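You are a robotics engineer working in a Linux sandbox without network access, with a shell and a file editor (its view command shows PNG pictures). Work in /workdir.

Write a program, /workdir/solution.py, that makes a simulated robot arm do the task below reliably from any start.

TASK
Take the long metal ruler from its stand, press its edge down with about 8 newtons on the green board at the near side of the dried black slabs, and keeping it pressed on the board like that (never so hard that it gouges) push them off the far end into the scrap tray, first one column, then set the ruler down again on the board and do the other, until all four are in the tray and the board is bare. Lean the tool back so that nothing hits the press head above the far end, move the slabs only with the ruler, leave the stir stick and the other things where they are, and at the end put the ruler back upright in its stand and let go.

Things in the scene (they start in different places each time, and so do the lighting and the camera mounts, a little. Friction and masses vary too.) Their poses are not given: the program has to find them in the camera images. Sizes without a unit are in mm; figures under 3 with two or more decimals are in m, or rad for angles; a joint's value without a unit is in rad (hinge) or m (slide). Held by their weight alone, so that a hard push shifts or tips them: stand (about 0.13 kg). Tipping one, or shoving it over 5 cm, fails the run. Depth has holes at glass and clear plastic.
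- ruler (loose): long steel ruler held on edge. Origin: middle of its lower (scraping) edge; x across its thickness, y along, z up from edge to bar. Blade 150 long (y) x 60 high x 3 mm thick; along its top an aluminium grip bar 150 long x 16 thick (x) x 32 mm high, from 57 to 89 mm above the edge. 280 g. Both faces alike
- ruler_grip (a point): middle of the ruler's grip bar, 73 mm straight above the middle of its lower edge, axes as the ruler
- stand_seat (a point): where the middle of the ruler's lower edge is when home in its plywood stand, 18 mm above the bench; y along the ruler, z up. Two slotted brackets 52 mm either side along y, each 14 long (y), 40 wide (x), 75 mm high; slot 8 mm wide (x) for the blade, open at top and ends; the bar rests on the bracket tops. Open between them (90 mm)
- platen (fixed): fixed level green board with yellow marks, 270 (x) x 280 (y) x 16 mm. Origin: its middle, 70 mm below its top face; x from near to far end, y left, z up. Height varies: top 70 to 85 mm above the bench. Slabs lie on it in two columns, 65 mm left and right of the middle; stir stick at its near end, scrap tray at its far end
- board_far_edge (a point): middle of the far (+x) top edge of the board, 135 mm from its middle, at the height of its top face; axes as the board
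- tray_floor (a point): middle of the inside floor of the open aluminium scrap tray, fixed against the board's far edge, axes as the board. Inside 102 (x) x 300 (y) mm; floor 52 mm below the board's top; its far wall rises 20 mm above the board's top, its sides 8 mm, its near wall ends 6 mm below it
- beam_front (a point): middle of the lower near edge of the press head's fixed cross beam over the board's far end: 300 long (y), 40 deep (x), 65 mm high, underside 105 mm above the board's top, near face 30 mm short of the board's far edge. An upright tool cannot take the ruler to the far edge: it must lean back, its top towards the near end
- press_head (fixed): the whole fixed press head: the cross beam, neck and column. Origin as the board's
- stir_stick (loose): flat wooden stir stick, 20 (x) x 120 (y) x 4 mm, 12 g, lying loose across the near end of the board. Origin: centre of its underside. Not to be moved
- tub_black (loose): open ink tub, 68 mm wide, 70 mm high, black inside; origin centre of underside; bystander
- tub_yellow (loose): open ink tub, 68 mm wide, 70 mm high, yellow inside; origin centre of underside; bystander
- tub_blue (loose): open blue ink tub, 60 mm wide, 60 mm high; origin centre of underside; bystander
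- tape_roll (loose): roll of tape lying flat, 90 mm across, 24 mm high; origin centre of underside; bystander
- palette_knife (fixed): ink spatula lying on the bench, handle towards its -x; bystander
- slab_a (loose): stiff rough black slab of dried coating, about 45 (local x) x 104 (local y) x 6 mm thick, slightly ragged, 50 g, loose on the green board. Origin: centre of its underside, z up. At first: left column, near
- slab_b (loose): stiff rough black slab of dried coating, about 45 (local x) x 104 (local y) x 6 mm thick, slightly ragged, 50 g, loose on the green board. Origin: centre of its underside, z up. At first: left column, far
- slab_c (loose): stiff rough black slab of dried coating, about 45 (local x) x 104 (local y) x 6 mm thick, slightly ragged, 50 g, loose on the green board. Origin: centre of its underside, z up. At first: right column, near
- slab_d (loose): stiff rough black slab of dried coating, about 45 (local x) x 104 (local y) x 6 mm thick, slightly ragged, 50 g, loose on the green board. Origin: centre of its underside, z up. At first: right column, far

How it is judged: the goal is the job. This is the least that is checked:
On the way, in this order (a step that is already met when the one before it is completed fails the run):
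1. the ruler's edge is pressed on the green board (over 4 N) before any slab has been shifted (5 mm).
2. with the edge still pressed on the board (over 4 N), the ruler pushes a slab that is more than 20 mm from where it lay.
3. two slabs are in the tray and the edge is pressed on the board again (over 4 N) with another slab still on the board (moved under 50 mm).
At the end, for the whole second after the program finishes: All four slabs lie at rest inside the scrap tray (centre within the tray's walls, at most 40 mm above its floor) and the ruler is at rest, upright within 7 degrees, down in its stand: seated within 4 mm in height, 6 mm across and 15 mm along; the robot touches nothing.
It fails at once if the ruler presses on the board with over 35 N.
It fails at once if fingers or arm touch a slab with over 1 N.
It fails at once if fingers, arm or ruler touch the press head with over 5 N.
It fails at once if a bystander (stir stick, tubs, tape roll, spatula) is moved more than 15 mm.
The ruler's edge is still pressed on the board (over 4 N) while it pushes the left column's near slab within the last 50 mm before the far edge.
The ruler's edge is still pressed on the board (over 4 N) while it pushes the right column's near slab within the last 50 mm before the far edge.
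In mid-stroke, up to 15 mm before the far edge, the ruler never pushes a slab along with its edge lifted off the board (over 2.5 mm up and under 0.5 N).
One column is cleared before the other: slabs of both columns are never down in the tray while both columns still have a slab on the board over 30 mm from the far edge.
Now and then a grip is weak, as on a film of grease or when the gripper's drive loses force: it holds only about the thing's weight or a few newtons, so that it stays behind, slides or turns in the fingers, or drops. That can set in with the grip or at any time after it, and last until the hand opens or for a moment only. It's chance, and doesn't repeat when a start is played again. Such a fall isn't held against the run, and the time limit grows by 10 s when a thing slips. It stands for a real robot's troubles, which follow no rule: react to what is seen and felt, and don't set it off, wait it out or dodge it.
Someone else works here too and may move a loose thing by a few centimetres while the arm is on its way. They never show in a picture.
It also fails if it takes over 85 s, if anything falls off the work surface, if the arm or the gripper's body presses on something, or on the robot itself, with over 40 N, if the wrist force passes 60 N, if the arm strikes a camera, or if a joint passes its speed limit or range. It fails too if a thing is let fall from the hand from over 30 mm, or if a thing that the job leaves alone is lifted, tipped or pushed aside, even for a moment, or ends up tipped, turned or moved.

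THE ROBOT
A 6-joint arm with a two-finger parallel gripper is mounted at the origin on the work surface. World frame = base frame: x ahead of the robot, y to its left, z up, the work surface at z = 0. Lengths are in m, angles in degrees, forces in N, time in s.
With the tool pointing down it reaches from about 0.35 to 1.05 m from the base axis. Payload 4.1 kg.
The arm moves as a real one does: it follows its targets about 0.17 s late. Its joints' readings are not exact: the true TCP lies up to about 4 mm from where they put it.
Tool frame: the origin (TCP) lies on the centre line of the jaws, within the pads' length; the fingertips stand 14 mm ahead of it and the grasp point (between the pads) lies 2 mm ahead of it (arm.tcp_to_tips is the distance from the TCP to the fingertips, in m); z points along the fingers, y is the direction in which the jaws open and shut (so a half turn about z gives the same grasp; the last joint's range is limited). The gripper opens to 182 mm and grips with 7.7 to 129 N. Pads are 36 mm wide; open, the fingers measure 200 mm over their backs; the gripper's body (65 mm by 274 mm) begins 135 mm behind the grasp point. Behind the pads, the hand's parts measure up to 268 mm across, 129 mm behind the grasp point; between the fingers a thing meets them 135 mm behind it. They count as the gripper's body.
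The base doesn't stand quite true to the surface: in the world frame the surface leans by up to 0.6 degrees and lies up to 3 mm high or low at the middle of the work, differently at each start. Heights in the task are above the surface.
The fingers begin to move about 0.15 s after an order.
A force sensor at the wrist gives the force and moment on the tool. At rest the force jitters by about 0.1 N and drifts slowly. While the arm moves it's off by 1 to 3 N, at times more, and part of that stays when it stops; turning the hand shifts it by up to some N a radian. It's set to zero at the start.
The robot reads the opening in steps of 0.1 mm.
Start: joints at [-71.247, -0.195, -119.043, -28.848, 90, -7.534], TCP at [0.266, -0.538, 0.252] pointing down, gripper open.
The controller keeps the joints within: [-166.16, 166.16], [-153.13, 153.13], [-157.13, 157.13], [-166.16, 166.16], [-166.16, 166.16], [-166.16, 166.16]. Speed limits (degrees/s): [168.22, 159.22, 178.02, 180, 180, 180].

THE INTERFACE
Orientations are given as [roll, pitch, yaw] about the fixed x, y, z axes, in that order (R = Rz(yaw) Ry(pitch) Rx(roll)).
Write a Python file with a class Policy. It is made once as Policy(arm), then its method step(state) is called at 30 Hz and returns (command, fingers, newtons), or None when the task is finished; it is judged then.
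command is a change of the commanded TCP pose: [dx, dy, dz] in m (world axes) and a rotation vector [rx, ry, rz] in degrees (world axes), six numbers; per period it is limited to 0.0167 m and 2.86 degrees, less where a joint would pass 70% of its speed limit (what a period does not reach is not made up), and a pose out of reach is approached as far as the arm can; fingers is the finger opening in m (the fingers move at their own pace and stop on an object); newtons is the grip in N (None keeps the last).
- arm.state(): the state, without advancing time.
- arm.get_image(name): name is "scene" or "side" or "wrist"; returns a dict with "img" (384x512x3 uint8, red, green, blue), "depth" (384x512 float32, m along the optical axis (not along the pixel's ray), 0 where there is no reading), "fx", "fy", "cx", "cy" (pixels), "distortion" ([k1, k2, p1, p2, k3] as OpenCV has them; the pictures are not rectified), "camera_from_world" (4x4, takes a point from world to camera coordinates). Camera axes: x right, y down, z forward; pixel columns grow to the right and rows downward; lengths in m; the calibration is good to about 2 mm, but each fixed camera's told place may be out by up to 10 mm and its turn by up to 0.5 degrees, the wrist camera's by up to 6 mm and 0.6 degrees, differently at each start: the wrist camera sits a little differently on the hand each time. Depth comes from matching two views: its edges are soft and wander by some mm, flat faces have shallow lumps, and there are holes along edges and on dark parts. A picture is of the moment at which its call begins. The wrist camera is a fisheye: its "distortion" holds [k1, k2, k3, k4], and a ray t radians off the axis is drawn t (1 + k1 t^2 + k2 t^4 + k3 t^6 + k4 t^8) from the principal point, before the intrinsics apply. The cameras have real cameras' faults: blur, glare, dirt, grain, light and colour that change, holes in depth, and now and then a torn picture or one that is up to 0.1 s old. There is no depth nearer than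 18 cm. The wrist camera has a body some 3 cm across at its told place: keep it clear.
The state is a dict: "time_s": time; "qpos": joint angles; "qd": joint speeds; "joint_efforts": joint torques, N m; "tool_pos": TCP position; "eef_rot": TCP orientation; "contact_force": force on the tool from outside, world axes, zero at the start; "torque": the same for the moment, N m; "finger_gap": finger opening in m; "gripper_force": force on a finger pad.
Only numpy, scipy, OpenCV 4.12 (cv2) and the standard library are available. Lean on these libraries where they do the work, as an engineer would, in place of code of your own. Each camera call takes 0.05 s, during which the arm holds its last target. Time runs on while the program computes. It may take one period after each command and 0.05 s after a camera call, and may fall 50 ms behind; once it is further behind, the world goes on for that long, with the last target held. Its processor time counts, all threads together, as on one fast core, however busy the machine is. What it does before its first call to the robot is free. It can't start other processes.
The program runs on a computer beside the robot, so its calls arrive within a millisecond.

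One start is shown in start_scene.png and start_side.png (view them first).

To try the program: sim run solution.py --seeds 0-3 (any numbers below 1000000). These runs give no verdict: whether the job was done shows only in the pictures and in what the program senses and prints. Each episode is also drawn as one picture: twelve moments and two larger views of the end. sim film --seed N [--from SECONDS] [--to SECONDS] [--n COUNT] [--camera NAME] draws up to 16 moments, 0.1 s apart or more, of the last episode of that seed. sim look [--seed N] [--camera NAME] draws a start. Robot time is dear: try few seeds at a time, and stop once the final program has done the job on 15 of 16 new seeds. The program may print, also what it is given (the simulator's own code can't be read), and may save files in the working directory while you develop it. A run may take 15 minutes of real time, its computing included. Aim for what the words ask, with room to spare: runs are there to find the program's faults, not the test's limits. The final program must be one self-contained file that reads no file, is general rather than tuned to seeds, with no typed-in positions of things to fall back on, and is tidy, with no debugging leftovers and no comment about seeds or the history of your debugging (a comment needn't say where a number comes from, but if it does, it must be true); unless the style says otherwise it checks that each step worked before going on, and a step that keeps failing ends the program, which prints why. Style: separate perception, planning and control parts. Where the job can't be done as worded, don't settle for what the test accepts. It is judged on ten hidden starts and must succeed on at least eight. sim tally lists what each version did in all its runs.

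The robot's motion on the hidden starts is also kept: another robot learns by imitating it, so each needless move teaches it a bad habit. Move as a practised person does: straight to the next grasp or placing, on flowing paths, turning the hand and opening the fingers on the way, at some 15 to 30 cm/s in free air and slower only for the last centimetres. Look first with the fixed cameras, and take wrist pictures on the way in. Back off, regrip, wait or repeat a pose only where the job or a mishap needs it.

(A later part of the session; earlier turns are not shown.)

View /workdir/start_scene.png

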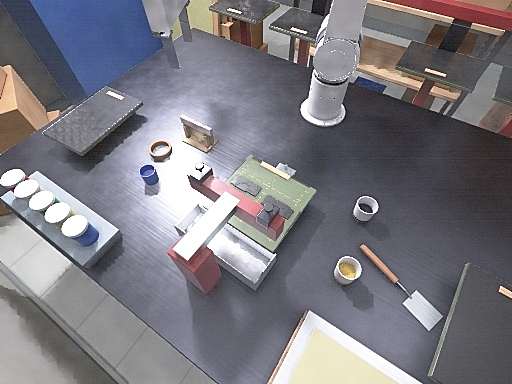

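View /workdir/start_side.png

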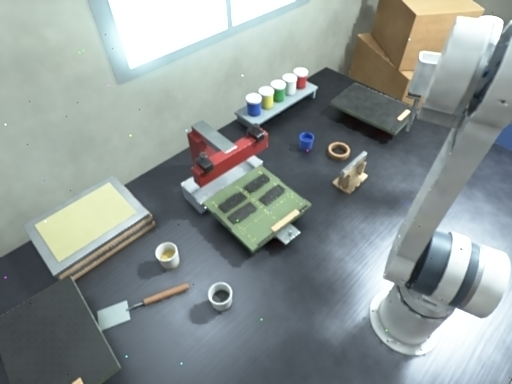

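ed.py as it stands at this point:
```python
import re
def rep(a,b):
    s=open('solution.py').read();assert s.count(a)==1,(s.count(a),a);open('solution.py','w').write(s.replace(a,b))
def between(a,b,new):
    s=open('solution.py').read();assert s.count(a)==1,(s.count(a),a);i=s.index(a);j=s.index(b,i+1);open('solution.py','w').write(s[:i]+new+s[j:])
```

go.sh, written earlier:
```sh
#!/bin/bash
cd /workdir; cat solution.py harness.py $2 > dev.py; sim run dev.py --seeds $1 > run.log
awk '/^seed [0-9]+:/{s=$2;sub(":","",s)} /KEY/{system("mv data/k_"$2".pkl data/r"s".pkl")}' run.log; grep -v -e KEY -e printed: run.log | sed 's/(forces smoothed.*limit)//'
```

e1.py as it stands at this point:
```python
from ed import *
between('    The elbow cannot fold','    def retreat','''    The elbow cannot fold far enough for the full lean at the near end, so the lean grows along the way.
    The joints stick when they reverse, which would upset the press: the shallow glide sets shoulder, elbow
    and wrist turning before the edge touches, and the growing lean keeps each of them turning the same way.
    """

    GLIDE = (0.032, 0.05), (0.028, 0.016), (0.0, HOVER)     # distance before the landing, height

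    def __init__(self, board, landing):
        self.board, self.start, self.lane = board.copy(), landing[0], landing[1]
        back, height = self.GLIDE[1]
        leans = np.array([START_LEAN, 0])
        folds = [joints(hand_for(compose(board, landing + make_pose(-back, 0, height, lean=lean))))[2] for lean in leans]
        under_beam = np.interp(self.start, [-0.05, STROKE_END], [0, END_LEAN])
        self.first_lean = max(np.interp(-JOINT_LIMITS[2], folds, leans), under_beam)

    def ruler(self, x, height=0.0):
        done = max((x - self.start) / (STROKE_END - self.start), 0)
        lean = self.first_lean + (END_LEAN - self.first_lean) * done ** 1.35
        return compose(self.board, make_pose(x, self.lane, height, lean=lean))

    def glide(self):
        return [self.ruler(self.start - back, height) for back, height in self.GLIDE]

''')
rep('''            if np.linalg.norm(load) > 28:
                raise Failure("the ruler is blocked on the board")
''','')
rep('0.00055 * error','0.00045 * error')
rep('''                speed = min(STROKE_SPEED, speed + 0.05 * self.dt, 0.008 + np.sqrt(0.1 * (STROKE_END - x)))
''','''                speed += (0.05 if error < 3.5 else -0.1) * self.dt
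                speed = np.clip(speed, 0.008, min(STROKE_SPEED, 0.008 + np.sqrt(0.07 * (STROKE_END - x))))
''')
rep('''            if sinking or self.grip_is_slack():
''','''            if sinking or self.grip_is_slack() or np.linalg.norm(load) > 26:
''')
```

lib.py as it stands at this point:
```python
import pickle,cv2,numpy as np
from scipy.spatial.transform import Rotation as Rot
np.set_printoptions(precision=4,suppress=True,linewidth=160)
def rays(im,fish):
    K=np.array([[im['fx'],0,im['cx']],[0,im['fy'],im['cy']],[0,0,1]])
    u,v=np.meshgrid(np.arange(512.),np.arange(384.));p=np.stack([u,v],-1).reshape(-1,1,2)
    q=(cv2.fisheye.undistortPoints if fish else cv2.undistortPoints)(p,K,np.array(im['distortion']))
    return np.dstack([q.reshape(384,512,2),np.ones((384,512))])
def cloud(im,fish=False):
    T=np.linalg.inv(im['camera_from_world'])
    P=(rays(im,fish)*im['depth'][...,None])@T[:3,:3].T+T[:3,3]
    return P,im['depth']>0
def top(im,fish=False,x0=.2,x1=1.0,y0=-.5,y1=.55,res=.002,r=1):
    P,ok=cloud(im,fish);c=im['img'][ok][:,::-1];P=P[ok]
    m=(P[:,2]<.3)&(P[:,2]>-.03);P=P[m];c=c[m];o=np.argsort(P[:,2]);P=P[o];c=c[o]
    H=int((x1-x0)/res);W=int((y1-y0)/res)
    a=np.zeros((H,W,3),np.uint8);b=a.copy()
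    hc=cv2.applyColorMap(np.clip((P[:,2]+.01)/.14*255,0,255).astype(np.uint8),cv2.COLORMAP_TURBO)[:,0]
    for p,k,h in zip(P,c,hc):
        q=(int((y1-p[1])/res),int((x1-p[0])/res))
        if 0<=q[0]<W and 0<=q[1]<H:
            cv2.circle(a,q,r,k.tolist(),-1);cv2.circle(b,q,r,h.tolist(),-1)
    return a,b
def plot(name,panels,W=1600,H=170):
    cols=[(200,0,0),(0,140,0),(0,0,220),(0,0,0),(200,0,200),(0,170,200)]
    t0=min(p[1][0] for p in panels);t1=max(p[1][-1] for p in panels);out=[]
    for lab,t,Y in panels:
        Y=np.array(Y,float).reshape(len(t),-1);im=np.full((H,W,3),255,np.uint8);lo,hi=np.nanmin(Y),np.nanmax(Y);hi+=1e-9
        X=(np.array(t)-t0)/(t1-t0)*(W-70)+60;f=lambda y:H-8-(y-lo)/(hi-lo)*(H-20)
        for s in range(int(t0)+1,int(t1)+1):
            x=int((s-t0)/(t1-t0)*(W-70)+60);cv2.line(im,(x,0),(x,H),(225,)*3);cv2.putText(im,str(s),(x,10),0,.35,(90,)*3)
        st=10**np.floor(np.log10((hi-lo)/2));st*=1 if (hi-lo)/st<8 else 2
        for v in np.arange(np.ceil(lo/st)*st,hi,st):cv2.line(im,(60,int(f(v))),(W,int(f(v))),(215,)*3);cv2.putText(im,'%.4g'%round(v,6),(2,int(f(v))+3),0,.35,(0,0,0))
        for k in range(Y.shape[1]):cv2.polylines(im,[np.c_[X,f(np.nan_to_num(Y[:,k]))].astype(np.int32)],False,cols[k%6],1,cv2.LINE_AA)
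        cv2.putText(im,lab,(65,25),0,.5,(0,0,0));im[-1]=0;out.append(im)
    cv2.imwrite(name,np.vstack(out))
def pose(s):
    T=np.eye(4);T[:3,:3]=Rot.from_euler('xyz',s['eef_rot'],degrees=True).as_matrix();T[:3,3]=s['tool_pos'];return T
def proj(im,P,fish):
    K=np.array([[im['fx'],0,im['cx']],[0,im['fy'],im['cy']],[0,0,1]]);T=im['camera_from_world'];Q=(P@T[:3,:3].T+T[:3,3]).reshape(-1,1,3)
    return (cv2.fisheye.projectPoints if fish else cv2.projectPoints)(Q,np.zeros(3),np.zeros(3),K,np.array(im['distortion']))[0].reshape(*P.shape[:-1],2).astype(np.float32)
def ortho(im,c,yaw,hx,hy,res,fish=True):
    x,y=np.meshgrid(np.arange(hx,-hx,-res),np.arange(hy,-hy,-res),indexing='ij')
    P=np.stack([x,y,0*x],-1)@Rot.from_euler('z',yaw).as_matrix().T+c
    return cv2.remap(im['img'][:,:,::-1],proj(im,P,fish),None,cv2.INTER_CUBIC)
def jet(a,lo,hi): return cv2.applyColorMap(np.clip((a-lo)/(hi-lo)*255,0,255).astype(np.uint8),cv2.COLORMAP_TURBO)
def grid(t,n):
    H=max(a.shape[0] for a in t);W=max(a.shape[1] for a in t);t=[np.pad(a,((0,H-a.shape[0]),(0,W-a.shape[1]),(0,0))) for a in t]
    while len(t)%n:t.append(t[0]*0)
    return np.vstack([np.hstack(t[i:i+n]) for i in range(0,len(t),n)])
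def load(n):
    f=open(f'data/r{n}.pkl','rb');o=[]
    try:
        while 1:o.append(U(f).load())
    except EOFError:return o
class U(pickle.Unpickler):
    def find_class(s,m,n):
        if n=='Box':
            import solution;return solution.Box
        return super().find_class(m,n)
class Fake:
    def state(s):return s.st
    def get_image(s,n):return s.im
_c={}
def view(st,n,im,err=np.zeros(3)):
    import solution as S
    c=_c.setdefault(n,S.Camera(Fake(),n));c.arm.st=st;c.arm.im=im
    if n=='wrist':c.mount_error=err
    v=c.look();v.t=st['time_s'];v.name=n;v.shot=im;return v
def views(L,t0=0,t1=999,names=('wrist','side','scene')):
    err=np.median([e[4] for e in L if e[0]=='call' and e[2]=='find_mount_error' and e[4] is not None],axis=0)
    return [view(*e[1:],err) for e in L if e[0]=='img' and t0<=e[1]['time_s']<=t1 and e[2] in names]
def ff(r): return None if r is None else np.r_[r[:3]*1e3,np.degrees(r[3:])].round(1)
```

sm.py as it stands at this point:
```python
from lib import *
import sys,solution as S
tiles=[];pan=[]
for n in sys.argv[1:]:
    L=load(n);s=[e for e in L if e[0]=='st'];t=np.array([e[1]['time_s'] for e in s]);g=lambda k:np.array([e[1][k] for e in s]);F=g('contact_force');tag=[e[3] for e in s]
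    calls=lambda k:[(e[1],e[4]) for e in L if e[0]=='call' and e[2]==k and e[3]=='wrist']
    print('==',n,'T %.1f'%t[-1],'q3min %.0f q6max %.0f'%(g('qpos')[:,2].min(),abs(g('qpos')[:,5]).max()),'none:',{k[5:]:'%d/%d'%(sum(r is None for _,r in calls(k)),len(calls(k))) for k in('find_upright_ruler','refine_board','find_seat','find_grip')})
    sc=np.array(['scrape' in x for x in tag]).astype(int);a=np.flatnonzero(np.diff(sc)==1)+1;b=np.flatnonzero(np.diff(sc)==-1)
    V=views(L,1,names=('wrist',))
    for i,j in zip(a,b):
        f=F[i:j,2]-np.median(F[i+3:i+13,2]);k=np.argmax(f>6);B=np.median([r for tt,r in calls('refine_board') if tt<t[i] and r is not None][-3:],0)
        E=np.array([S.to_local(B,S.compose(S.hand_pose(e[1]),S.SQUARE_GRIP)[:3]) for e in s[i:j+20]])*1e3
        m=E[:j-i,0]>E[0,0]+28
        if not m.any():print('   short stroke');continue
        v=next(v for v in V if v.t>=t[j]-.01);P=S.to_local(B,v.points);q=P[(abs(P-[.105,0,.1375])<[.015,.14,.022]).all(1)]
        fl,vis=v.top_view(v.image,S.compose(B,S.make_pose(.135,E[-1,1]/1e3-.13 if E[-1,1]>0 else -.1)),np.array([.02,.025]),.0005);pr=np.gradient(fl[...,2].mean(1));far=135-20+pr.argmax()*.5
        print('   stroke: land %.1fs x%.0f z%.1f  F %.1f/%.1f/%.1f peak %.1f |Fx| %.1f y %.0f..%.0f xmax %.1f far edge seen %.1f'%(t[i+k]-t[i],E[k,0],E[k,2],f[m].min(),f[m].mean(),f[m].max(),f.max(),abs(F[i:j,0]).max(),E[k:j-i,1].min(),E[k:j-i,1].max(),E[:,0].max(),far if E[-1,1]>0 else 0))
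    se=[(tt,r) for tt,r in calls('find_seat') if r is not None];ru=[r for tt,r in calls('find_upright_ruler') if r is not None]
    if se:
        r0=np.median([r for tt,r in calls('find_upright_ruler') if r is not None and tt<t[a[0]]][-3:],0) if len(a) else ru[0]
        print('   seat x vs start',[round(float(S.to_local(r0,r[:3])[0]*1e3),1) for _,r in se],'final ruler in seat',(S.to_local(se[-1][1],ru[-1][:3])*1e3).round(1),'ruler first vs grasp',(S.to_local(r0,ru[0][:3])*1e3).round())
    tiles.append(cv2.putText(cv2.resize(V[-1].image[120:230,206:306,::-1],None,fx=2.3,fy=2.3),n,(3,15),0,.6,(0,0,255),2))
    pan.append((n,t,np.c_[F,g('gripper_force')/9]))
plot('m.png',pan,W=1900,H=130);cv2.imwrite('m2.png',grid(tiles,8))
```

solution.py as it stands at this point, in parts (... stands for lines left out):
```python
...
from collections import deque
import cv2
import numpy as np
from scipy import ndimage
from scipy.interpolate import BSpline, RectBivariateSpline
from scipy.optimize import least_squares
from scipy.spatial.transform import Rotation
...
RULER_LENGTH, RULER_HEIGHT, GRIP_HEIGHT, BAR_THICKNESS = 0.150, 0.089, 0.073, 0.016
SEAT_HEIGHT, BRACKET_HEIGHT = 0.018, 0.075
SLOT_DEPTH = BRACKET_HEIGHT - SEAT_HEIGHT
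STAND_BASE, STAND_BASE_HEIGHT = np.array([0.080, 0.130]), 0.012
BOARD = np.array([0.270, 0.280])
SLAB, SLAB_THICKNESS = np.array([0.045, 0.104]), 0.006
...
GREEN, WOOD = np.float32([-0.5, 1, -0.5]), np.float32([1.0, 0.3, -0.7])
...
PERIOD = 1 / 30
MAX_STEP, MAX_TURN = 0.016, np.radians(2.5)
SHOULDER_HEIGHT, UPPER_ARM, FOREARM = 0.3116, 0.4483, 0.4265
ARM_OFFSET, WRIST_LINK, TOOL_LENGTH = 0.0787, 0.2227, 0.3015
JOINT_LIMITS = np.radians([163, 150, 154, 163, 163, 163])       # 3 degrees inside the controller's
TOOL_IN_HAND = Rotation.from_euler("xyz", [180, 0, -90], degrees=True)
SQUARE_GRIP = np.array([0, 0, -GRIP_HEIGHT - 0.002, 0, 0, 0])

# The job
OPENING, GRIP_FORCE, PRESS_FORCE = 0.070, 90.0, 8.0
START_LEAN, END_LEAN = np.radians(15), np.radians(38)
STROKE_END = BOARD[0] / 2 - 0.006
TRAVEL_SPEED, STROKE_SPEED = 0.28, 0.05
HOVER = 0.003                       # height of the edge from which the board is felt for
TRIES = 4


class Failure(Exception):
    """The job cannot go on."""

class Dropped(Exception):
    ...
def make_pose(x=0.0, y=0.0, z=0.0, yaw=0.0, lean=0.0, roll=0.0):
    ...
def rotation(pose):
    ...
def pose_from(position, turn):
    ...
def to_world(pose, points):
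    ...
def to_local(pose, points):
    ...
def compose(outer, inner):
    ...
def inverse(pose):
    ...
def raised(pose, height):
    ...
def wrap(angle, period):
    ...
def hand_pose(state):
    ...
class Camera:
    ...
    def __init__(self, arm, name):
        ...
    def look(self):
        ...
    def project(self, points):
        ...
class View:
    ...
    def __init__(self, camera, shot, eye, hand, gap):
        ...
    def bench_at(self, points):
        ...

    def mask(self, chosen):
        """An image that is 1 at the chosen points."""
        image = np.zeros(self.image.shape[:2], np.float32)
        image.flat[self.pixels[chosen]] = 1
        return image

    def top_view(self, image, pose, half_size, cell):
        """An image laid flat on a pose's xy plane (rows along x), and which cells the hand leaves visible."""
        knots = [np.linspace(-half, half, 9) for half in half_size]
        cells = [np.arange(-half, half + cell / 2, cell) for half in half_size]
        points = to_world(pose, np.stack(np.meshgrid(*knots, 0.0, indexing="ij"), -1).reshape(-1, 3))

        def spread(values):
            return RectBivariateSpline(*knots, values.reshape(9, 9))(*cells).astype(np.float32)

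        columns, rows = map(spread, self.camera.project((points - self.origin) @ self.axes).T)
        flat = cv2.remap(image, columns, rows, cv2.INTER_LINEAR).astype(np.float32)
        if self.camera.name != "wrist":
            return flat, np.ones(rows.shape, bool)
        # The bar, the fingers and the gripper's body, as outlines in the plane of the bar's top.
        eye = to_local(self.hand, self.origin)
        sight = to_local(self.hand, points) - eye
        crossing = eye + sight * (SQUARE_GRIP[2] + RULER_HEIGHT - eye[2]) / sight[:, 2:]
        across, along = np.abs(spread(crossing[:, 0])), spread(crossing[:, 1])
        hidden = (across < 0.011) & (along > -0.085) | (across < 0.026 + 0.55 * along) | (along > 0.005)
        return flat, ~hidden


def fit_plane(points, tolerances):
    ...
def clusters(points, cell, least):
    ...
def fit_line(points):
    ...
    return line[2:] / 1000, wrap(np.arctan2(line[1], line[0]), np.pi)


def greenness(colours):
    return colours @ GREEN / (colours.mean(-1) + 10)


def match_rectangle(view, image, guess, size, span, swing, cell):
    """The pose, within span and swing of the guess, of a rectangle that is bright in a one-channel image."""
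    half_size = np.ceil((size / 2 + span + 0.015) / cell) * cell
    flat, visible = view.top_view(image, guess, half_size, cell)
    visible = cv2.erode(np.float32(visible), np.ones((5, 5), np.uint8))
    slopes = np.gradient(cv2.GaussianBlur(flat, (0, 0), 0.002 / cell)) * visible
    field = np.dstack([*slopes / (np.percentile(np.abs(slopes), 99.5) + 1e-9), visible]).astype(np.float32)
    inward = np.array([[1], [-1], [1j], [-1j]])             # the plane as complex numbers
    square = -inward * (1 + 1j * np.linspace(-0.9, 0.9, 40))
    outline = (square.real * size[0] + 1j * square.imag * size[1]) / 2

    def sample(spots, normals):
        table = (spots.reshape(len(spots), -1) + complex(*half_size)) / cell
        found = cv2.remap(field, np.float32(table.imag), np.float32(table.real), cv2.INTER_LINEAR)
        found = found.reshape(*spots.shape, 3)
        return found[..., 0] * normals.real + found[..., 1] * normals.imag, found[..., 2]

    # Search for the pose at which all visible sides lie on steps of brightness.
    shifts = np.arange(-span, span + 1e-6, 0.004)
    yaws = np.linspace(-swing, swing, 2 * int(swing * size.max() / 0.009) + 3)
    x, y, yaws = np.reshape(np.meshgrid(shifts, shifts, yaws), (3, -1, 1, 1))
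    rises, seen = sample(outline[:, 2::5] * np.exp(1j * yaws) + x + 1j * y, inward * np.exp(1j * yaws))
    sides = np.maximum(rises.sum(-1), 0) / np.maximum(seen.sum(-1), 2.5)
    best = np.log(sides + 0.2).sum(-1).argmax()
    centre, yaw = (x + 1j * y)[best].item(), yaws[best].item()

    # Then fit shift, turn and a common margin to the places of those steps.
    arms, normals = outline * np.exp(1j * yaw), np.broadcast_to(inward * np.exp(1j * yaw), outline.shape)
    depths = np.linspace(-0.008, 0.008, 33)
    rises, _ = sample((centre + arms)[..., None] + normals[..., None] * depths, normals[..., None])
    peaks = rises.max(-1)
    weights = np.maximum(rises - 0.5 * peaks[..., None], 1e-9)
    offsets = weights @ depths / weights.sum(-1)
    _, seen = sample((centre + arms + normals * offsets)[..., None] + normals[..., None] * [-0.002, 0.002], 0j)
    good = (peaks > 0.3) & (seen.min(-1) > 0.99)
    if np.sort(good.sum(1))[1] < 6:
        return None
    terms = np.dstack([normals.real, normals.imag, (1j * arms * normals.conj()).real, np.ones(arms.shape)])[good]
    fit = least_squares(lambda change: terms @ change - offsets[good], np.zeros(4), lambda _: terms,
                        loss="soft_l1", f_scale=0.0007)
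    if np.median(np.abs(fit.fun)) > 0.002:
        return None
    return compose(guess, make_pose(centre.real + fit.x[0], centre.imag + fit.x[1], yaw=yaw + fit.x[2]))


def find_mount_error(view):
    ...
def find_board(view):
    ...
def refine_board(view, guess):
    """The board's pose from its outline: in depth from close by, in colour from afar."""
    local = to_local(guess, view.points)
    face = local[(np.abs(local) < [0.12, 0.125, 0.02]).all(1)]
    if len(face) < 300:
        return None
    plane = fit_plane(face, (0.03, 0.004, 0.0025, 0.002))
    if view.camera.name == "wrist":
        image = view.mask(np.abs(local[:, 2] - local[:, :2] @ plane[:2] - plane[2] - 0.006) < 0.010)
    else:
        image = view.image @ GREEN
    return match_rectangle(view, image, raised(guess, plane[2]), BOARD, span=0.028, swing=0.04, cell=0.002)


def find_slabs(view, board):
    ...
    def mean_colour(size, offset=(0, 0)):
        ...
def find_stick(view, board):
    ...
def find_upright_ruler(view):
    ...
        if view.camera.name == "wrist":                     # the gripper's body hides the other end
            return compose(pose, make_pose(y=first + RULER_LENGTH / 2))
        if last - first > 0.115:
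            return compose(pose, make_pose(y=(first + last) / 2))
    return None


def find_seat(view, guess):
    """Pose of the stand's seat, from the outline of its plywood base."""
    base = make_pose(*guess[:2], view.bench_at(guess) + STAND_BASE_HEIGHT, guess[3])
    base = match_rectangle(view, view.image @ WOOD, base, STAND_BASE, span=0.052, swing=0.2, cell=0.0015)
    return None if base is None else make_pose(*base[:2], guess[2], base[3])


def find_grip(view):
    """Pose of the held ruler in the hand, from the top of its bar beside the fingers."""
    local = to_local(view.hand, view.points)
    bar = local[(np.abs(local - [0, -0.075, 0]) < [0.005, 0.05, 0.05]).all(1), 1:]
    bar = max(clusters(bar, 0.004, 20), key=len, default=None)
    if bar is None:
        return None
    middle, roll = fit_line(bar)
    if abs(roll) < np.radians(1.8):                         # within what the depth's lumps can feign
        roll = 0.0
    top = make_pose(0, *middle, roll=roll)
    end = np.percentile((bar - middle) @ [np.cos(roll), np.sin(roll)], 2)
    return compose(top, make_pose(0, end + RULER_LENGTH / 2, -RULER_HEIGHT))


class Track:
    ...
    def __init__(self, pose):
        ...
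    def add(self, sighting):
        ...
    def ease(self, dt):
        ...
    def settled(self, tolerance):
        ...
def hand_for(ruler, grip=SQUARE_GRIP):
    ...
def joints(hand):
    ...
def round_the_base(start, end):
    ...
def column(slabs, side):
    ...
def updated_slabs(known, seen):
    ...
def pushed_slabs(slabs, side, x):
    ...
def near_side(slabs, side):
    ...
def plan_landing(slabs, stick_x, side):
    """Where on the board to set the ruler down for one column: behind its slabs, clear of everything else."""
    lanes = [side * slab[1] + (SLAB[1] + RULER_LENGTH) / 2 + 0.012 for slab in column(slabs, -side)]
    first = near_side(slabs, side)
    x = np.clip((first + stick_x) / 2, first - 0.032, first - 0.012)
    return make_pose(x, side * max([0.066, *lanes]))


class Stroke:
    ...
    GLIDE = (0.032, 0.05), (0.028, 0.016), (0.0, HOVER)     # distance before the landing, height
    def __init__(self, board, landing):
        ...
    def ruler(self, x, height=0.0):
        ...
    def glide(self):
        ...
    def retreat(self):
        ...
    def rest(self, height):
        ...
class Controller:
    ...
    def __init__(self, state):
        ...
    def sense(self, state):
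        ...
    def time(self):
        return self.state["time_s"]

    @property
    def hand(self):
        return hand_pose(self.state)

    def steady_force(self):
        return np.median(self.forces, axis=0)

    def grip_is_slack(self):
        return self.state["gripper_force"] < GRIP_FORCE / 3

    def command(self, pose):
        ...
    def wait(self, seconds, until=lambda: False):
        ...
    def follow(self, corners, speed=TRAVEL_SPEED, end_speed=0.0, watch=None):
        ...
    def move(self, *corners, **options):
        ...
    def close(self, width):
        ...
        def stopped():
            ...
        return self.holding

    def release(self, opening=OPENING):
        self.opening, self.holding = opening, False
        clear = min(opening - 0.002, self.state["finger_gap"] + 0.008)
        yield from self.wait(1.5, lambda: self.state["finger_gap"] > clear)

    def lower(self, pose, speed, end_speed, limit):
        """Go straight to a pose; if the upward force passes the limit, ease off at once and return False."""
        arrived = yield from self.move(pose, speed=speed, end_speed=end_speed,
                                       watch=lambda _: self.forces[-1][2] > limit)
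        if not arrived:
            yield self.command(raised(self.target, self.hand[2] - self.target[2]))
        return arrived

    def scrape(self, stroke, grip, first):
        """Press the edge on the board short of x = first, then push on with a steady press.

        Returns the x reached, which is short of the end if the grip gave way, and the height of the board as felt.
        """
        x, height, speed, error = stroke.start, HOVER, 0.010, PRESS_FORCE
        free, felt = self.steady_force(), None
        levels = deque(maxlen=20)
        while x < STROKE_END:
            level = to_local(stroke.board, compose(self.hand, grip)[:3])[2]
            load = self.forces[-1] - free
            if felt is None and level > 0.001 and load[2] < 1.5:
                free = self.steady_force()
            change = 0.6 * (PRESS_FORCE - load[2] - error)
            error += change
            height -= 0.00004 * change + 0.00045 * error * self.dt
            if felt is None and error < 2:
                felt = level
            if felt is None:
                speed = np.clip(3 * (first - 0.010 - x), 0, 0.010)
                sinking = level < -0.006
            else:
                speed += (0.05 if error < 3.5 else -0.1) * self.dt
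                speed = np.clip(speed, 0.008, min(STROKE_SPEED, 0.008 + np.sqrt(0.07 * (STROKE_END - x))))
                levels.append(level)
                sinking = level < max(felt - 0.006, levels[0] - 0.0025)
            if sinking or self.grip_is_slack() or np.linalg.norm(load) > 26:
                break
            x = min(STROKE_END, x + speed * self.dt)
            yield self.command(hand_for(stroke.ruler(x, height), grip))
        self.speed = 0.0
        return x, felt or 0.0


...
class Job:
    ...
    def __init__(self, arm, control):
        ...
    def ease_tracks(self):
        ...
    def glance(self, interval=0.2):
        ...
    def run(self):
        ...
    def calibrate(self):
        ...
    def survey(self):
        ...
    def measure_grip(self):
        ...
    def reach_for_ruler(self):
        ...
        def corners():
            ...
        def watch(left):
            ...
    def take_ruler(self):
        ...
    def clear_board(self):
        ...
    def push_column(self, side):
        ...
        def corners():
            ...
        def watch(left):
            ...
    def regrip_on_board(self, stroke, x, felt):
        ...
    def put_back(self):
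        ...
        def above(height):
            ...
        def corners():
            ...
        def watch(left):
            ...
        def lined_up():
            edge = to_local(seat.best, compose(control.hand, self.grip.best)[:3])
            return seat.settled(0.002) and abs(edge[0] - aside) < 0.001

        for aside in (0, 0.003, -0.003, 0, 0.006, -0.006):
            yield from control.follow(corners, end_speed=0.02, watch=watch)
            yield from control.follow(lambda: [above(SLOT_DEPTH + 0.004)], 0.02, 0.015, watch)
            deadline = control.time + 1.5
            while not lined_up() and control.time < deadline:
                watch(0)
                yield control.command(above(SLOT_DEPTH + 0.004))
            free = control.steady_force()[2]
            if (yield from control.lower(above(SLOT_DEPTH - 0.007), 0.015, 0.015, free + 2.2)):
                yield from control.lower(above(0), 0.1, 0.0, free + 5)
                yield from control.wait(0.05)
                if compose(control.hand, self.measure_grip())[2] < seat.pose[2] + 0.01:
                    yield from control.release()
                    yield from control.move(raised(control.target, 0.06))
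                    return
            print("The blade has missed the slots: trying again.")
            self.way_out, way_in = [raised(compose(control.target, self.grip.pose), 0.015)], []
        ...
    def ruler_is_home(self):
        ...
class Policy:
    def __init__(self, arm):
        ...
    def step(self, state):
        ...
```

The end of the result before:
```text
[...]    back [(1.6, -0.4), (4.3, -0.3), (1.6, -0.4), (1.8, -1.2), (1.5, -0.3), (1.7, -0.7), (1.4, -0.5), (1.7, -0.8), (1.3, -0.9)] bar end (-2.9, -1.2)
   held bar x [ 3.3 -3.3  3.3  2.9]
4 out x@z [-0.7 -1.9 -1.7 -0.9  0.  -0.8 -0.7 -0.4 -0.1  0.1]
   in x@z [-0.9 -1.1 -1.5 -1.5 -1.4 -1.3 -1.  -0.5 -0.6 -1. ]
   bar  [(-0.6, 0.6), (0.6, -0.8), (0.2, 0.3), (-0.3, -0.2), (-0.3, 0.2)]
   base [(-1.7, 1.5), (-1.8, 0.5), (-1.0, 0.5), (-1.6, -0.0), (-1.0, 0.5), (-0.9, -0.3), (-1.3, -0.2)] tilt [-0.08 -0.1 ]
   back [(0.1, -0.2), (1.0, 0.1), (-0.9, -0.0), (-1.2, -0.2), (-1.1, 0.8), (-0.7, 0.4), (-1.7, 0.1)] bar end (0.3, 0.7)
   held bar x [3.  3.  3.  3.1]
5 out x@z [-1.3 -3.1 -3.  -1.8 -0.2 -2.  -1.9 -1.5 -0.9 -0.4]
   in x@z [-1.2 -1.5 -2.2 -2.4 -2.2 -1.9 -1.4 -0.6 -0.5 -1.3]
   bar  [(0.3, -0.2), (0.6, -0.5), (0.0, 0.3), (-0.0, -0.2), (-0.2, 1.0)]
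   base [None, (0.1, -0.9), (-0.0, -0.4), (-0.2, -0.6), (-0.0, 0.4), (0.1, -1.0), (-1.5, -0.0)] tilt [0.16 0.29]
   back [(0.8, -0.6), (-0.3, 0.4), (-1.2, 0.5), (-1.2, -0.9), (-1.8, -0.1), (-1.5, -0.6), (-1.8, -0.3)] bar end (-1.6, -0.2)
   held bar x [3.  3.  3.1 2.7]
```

```bash
cd /workdir; cat > e1.py <<'E'
from ed import *
rep('HOVER = 0.003','HOVER = 0.006')
rep('GLIDE = (0.032, 0.05), (0.028, 0.016),','GLIDE = (0.028, 0.05), (0.024, 0.018),')
rep('first - 0.032','first - 0.036')
between('    def mask(','    def top_view','''    def as_image(self, values, blank):
        """One value for each point as an image, with `blank` where there is no depth."""
        image = np.full(self.image.shape[:2], blank, np.float32)
        image.flat[self.pixels] = values
        return image

''')
rep('view.mask(np.abs(local[:, 2] - local[:, :2] @ plane[:2] - plane[2] - 0.006) < 0.010)','view.as_image(np.abs(local[:, 2] - local[:, :2] @ plane[:2] - plane[2] - 0.006) < 0.010, blank=0)')
rep('''span, swing, cell):
    """The pose, within span and swing of the guess, of a rectangle that is bright in a one-channel image."""''','''span, swing, cell, least_sides=3):
    """The pose, within span and swing of the guess, of a bright rectangle in a one-channel image (NaN: unknown)."""''')
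rep('''np.float32(visible), np.ones((5, 5), np.uint8))
    slopes = np.gradient(cv2.GaussianBlur(flat,''','''np.float32(visible & np.isfinite(flat)), np.ones((5, 5), np.uint8))
    slopes = np.gradient(cv2.GaussianBlur(np.nan_to_num(flat, nan=0.5),''')
rep('np.sort(good.sum(1))[1] < 6:','(good.sum(1) >= 5).sum() < least_sides or not good[2:].any():')
rep('''    fit = least_squares(lambda change: terms @ change - offsets[good], np.zeros(4), lambda _: terms,
                        loss="soft_l1", f_scale=0.0007)''','''    terms, offsets = np.vstack([terms, [0, 0, 0, 1]]), np.r_[offsets[good], 0]
    fit = least_squares(lambda p: terms @ p - offsets, np.zeros(4), lambda _: terms, loss="soft_l1", f_scale=0.0007)''')
between('def find_seat','def find_grip','''def find_seat(view, guess):
    """Pose of the stand's seat, from the outline of its plywood base: in colour or, under glare, in depth."""
    floor = make_pose(*guess[:2], view.bench_at(guess) + STAND_BASE_HEIGHT, guess[3])
    search = dict(guess=floor, size=STAND_BASE, span=0.052, swing=0.2, cell=0.0015)
    base = match_rectangle(view, view.image @ WOOD, **search)
    if base is None:
        relief = view.as_image(np.clip(view.heights / STAND_BASE_HEIGHT, 0, 1), blank=np.nan)
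        base = match_rectangle(view, relief, **search, least_sides=2)
    if base is None:
        return None
    upright = -view.bench[:2] * (SEAT_HEIGHT + GRIP_HEIGHT - STAND_BASE_HEIGHT)     # the stand leans with the bench
    turned = abs(base[3] - guess[3]) > np.radians(2)
    return make_pose(*base[:2] + upright, guess[2], base[3] if turned else guess[3])


''')
between('    def lower(','    def scrape','''    def lower(self, pose, speed, end_speed, limit):
        """Go straight down to a pose; if the upward force passes the limit, spring back and return False."""
        arrived = yield from self.move(pose, speed=speed, end_speed=end_speed,
                                       watch=lambda _: self.forces[-1][2] > limit)
        if not arrived:
            yield self.command(raised(self.target, 0.012))
        return arrived

''')
rep('levels = deque(maxlen=20)','levels, in_air = deque(maxlen=20), deque(self.forces, maxlen=25)')
rep('''            if felt is None and level > 0.001 and load[2] < 1.5:
                free = self.steady_force()
''','''            if felt is None and (level > 0.004 or load[2] < 1.2):
                in_air.append(self.forces[-1])
                free = np.median(in_air, axis=0)
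''')
rep('''                sinking = level < -0.006
''','''                height -= np.clip(2 * (level - 0.004), 0, 0.006) * self.dt
                sinking = level < -0.006
''')
rep('np.linalg.norm(load) > 26','np.linalg.norm(self.steady_force(3) - free) > 24')
rep('''    def steady_force(self):
        return np.median(self.forces, axis=0)''','''    def steady_force(self, samples=10):
        return np.median(list(self.forces)[-samples:], axis=0)''')
rep('0.015, 0.015, free + 2.2','0.012, 0.012, free + 2.2')
rep('SLOT_DEPTH + 0.004)], 0.02, 0.015','SLOT_DEPTH + 0.004)], 0.02, 0.012')
rep('self.grip.pose), 0.015)], []','self.grip.pose), 0.005)], []')
E
python3 e1.py; sed -i "s/^    return \[view(\*e\[1:\],err)/    view(*next(e for e in L if e[0]=='img')[1:],err)\n&/" lib.py
sed -i "s/'ruler first vs grasp',(S.to_local(r0,ru\[0\]\[:3\])/'fixed cam vs grasp',(S.to_local(r0,next(e[4] for e in L if e[0]=='call' and e[2]=='find_upright_ruler' and e[4] is not None)[:3])/; s/F\[i+3:i+13,2\]/F[i+10:i+25,2]/" sm.py
python3 lo.py 0 3; ./go.sh 3; ./go.sh 6-12; python3 sm.py 3 6 7 8 9 10 11 12
```

View /workdir/m.png

```text
0 out x@z [-2.4 -4.8 -4.4 -3.1 -1.6 -3.4 -3.7 -3.6 -3.4 -3.2]
   in x@z [-1.  -1.  -1.8 -1.9 -1.8 -1.5 -1.  -0.3 -0.4 -1.2]
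   bar  [(-0.7, 1.0), (-0.0, 0.8), (0.1, -0.1), (-0.0, -0.4), (-2.9, 1.2)]
   base [None, (-1.1, 0.0), (-1.2, 0.0), (-1.0, 0.0), (-1.3, 0.0), (-1.3, 0.0), (-3.0, 0.0)] tilt [0.7 0.5]
   back [None, None, (-0.6, 0.4), (-1.2, 0.1), (-1.3, 0.2), (-1.9, 1.6), (-0.3, 0.3), (-1.8, 0.1)] bar end (-0.5, 1.0)
   held bar x [ 0.6 -1.8 11.6  1.1]
3 out x@z [-1.  -2.5 -2.3 -1.3 -0.1 -1.2 -1.  -0.5 -0.2  0.1]
   in x@z [-2.3 -2.6 -2.9 -3.  -2.7 -2.5 -2.1 -1.5 -1.5 -2. ]
   bar  [(-0.1, 0.1), (0.9, 0.1), (-0.7, 0.7), (0.4, -0.1), (-0.5, -0.6)]
   base [None, (1.4, 0.0), (1.1, 0.0), (0.7, 0.0), (-0.0, 0.0), (0.2, 0.0), (-0.1, 0.0)] tilt [1.01 0.17]
   back [(1.6, -0.4), (4.3, -0.3), (1.6, -0.4), (1.8, -1.2), (1.5, -0.3), (1.7, -0.7), (1.4, -0.5), (1.7, -0.8), (1.3, -0.9)] bar end (-2.9, -1.2)
   held bar x [0.6 0.6 0.6 0.6]
seed 3: stopped at 5.96 s: the force at the wrist passed 60 N (5.96 s)
  peaks : {'wrist_N': 62.14, 'joint_speed': 0.27}
    The ruler stays behind: gripping it afresh.
    The ruler stays behind: gripping it afresh.
seed 3 drawn, picture: /workdir/pics/film_21_3.png
1 run
seed 6: ran (30.38 s)
  peaks : {'wrist_N': 10.17, 'joint_speed': 0.32}
seed 7: ran (30.08 s)
  peaks : {'wrist_N': 10.7, 'joint_speed': 0.31}
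seed 8: ran (29.62 s)
  peaks : {'wrist_N': 10.06, 'joint_speed': 0.33}
seed 9: ran (30.32 s)
  peaks : {'wrist_N': 9.45, 'joint_speed': 0.33}
seed 10: ran (27.78 s)
  peaks : {'wrist_N': 10.28, 'joint_speed': 0.35}
seed 11: ran (29.05 s)
  peaks : {'wrist_N': 11.95, 'joint_speed': 0.33}
seed 12: ran (29.72 s)
  peaks : {'wrist_N': 11.28, 'joint_speed': 0.33}
seed 6 drawn, picture: /workdir/pics/film_28_6.png
seed 7 drawn, picture: /workdir/pics/film_28_7.png
seed 8 drawn, picture: /workdir/pics/film_28_8.png
seed 9 drawn, picture: /workdir/pics/film_28_9.png
seed 10 drawn, picture: /workdir/pics/film_28_10.png
seed 11 drawn, picture: /workdir/pics/film_28_11.png
seed 12 drawn, picture: /workdir/pics/film_28_12.png
7 run
== 3 T 6.0 q3min -138 q6max 36 none: {'upright_ruler': '0/6', 'e_board': '0/0', 'seat': '0/0', 'grip': '0/4'}
== 6 T 29.0 q3min -152 q6max 120 none: {'upright_ruler': '0/7', 'e_board': '0/8', 'seat': '0/7', 'grip': '0/17'}
   stroke: land 1.9s x-48 z0.7  F 4.4/8.0/9.7 peak 9.7 |Fx| 4.0 y 73..74 xmax 127.7 far edge seen 133.5
   stroke: land 1.9s x-47 z0.9  F 6.7/8.2/9.8 peak 9.8 |Fx| 4.2 y -66..-65 xmax 128.1 far edge seen 0.0
   seat x vs start [-1.7, -3.4, -2.5, -2.6, -2.3, -2.6, -2.6] final ruler in seat [ 0.2 -0.1  0.5] fixed cam vs grasp [-3.  5. -2.]
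== 7 T 28.7 q3min -153 q6max 134 none: {'upright_ruler': '1/7', 'e_board': '0/8', 'seat': '0/7', 'grip': '0/17'}
   stroke: land 1.8s x-51 z1.7  F 7.1/9.0/10.6 peak 10.6 |Fx| 5.8 y 77..79 xmax 127.9 far edge seen 134.0
   stroke: land 2.0s x-49 z0.5  F 4.4/8.6/10.3 peak 10.3 |Fx| 5.8 y -66..-65 xmax 128.6 far edge seen 0.0
   seat x vs start [-2.6, -2.1, -1.6, -2.3, -2.6, -2.6, -1.4] final ruler in seat [-1.9  1.8  0.6] fixed cam vs grasp [-9.  5. -3.]
== 8 T 28.3 q3min -153 q6max 127 none: {'upright_ruler': '1/7', 'e_board': '0/8', 'seat': '0/9', 'grip': '0/19'}
   stroke: land 1.6s x-52 z1.5  F 6.7/8.2/9.9 peak 9.9 |Fx| 5.8 y 69..72 xmax 128.9 far edge seen 137.0
   stroke: land 1.6s x-48 z2.0  F 7.0/8.3/9.7 peak 9.7 |Fx| 6.2 y -69..-67 xmax 128.2 far edge seen 0.0
   seat x vs start [-8.4, -2.7, -2.2, -2.4, -3.3, -2.4, -2.6, -2.4, -2.2] final ruler in seat [ 0.1  0.4 -0.2] fixed cam vs grasp [ -8. -11.  -3.]
== 9 T 29.0 q3min -152 q6max 139 none: {'upright_ruler': '1/7', 'e_board': '0/8', 'seat': '0/7', 'grip': '0/17'}
   stroke: land 1.9s x-49 z0.1  F 4.2/8.5/12.6 peak 12.6 |Fx| 7.7 y 75..76 xmax 128.3 far edge seen 136.0
   stroke: land 1.4s x-50 z1.9  F 5.5/8.1/9.7 peak 9.7 |Fx| 6.7 y -70..-67 xmax 128.6 far edge seen 0.0
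   seat x vs start [-1.3, -0.7, -1.3, -1.9, -1.9, -2.1, -1.8] final ruler in seat [0.8 1.5 0. ] fixed cam vs grasp [-10.   4. -22.]
== 10 T 26.4 q3min -151 q6max 95 none: {'upright_ruler': '0/7', 'e_board': '0/8', 'seat': '0/7', 'grip': '0/17'}
   stroke: land 1.8s x-44 z0.5  F 6.8/8.6/10.2 peak 10.2 |Fx| 6.7 y 75..76 xmax 128.7 far edge seen 134.0
   stroke: land 1.6s x-48 z1.3  F 6.7/8.5/12.1 peak 12.1 |Fx| 6.7 y -67..-67 xmax 128.9 far edge seen 0.0
   seat x vs start [1.5, 0.5, -3.8, -0.8, -0.7, -0.6, -0.8] final ruler in seat [ 1.1  0.1 -0.1] fixed cam vs grasp [-7.  9. -9.]
== 11 T 27.7 q3min -153 q6max 137 none: {'upright_ruler': '1/7', 'e_board': '0/8', 'seat': '0/7', 'grip': '0/17'}
   stroke: land 1.5s x-45 z1.5  F 7.6/9.4/11.3 peak 11.3 |Fx| 8.4 y 76..79 xmax 128.4 far edge seen 143.0
   stroke: land 1.2s x-50 z2.2  F 4.1/9.3/11.7 peak 11.7 |Fx| 8.0 y -71..-67 xmax 129.3 far edge seen 0.0
   seat x vs start [-2.6, -1.7, -2.0, -1.9, -2.0, -2.3, -2.1] final ruler in seat [-1.   0.6 -0.1] fixed cam vs grasp [ 2. -1.  2.]
== 12 T 28.4 q3min -153 q6max 109 none: {'upright_ruler': '0/7', 'e_board': '0/8', 'seat': '0/7', 'grip': '0/17'}
   stroke: land 1.9s x-51 z-0.4  F 5.8/8.9/12.3 peak 12.3 |Fx| 8.0 y 79..80 xmax 128.9 far edge seen 135.0
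   stroke: land 1.8s x-46 z-1.2  F 7.3/9.2/12.3 peak 12.3 |Fx| 7.9 y -66..-65 xmax 130.1 far edge seen 0.0
   seat x vs start [-1.4, -3.7, -5.5, -2.9, -3.0, -3.3, -2.7] final ruler in seat [-0.7 -0.8 -0. ] fixed cam vs grasp [-4.  6. -8.]
```

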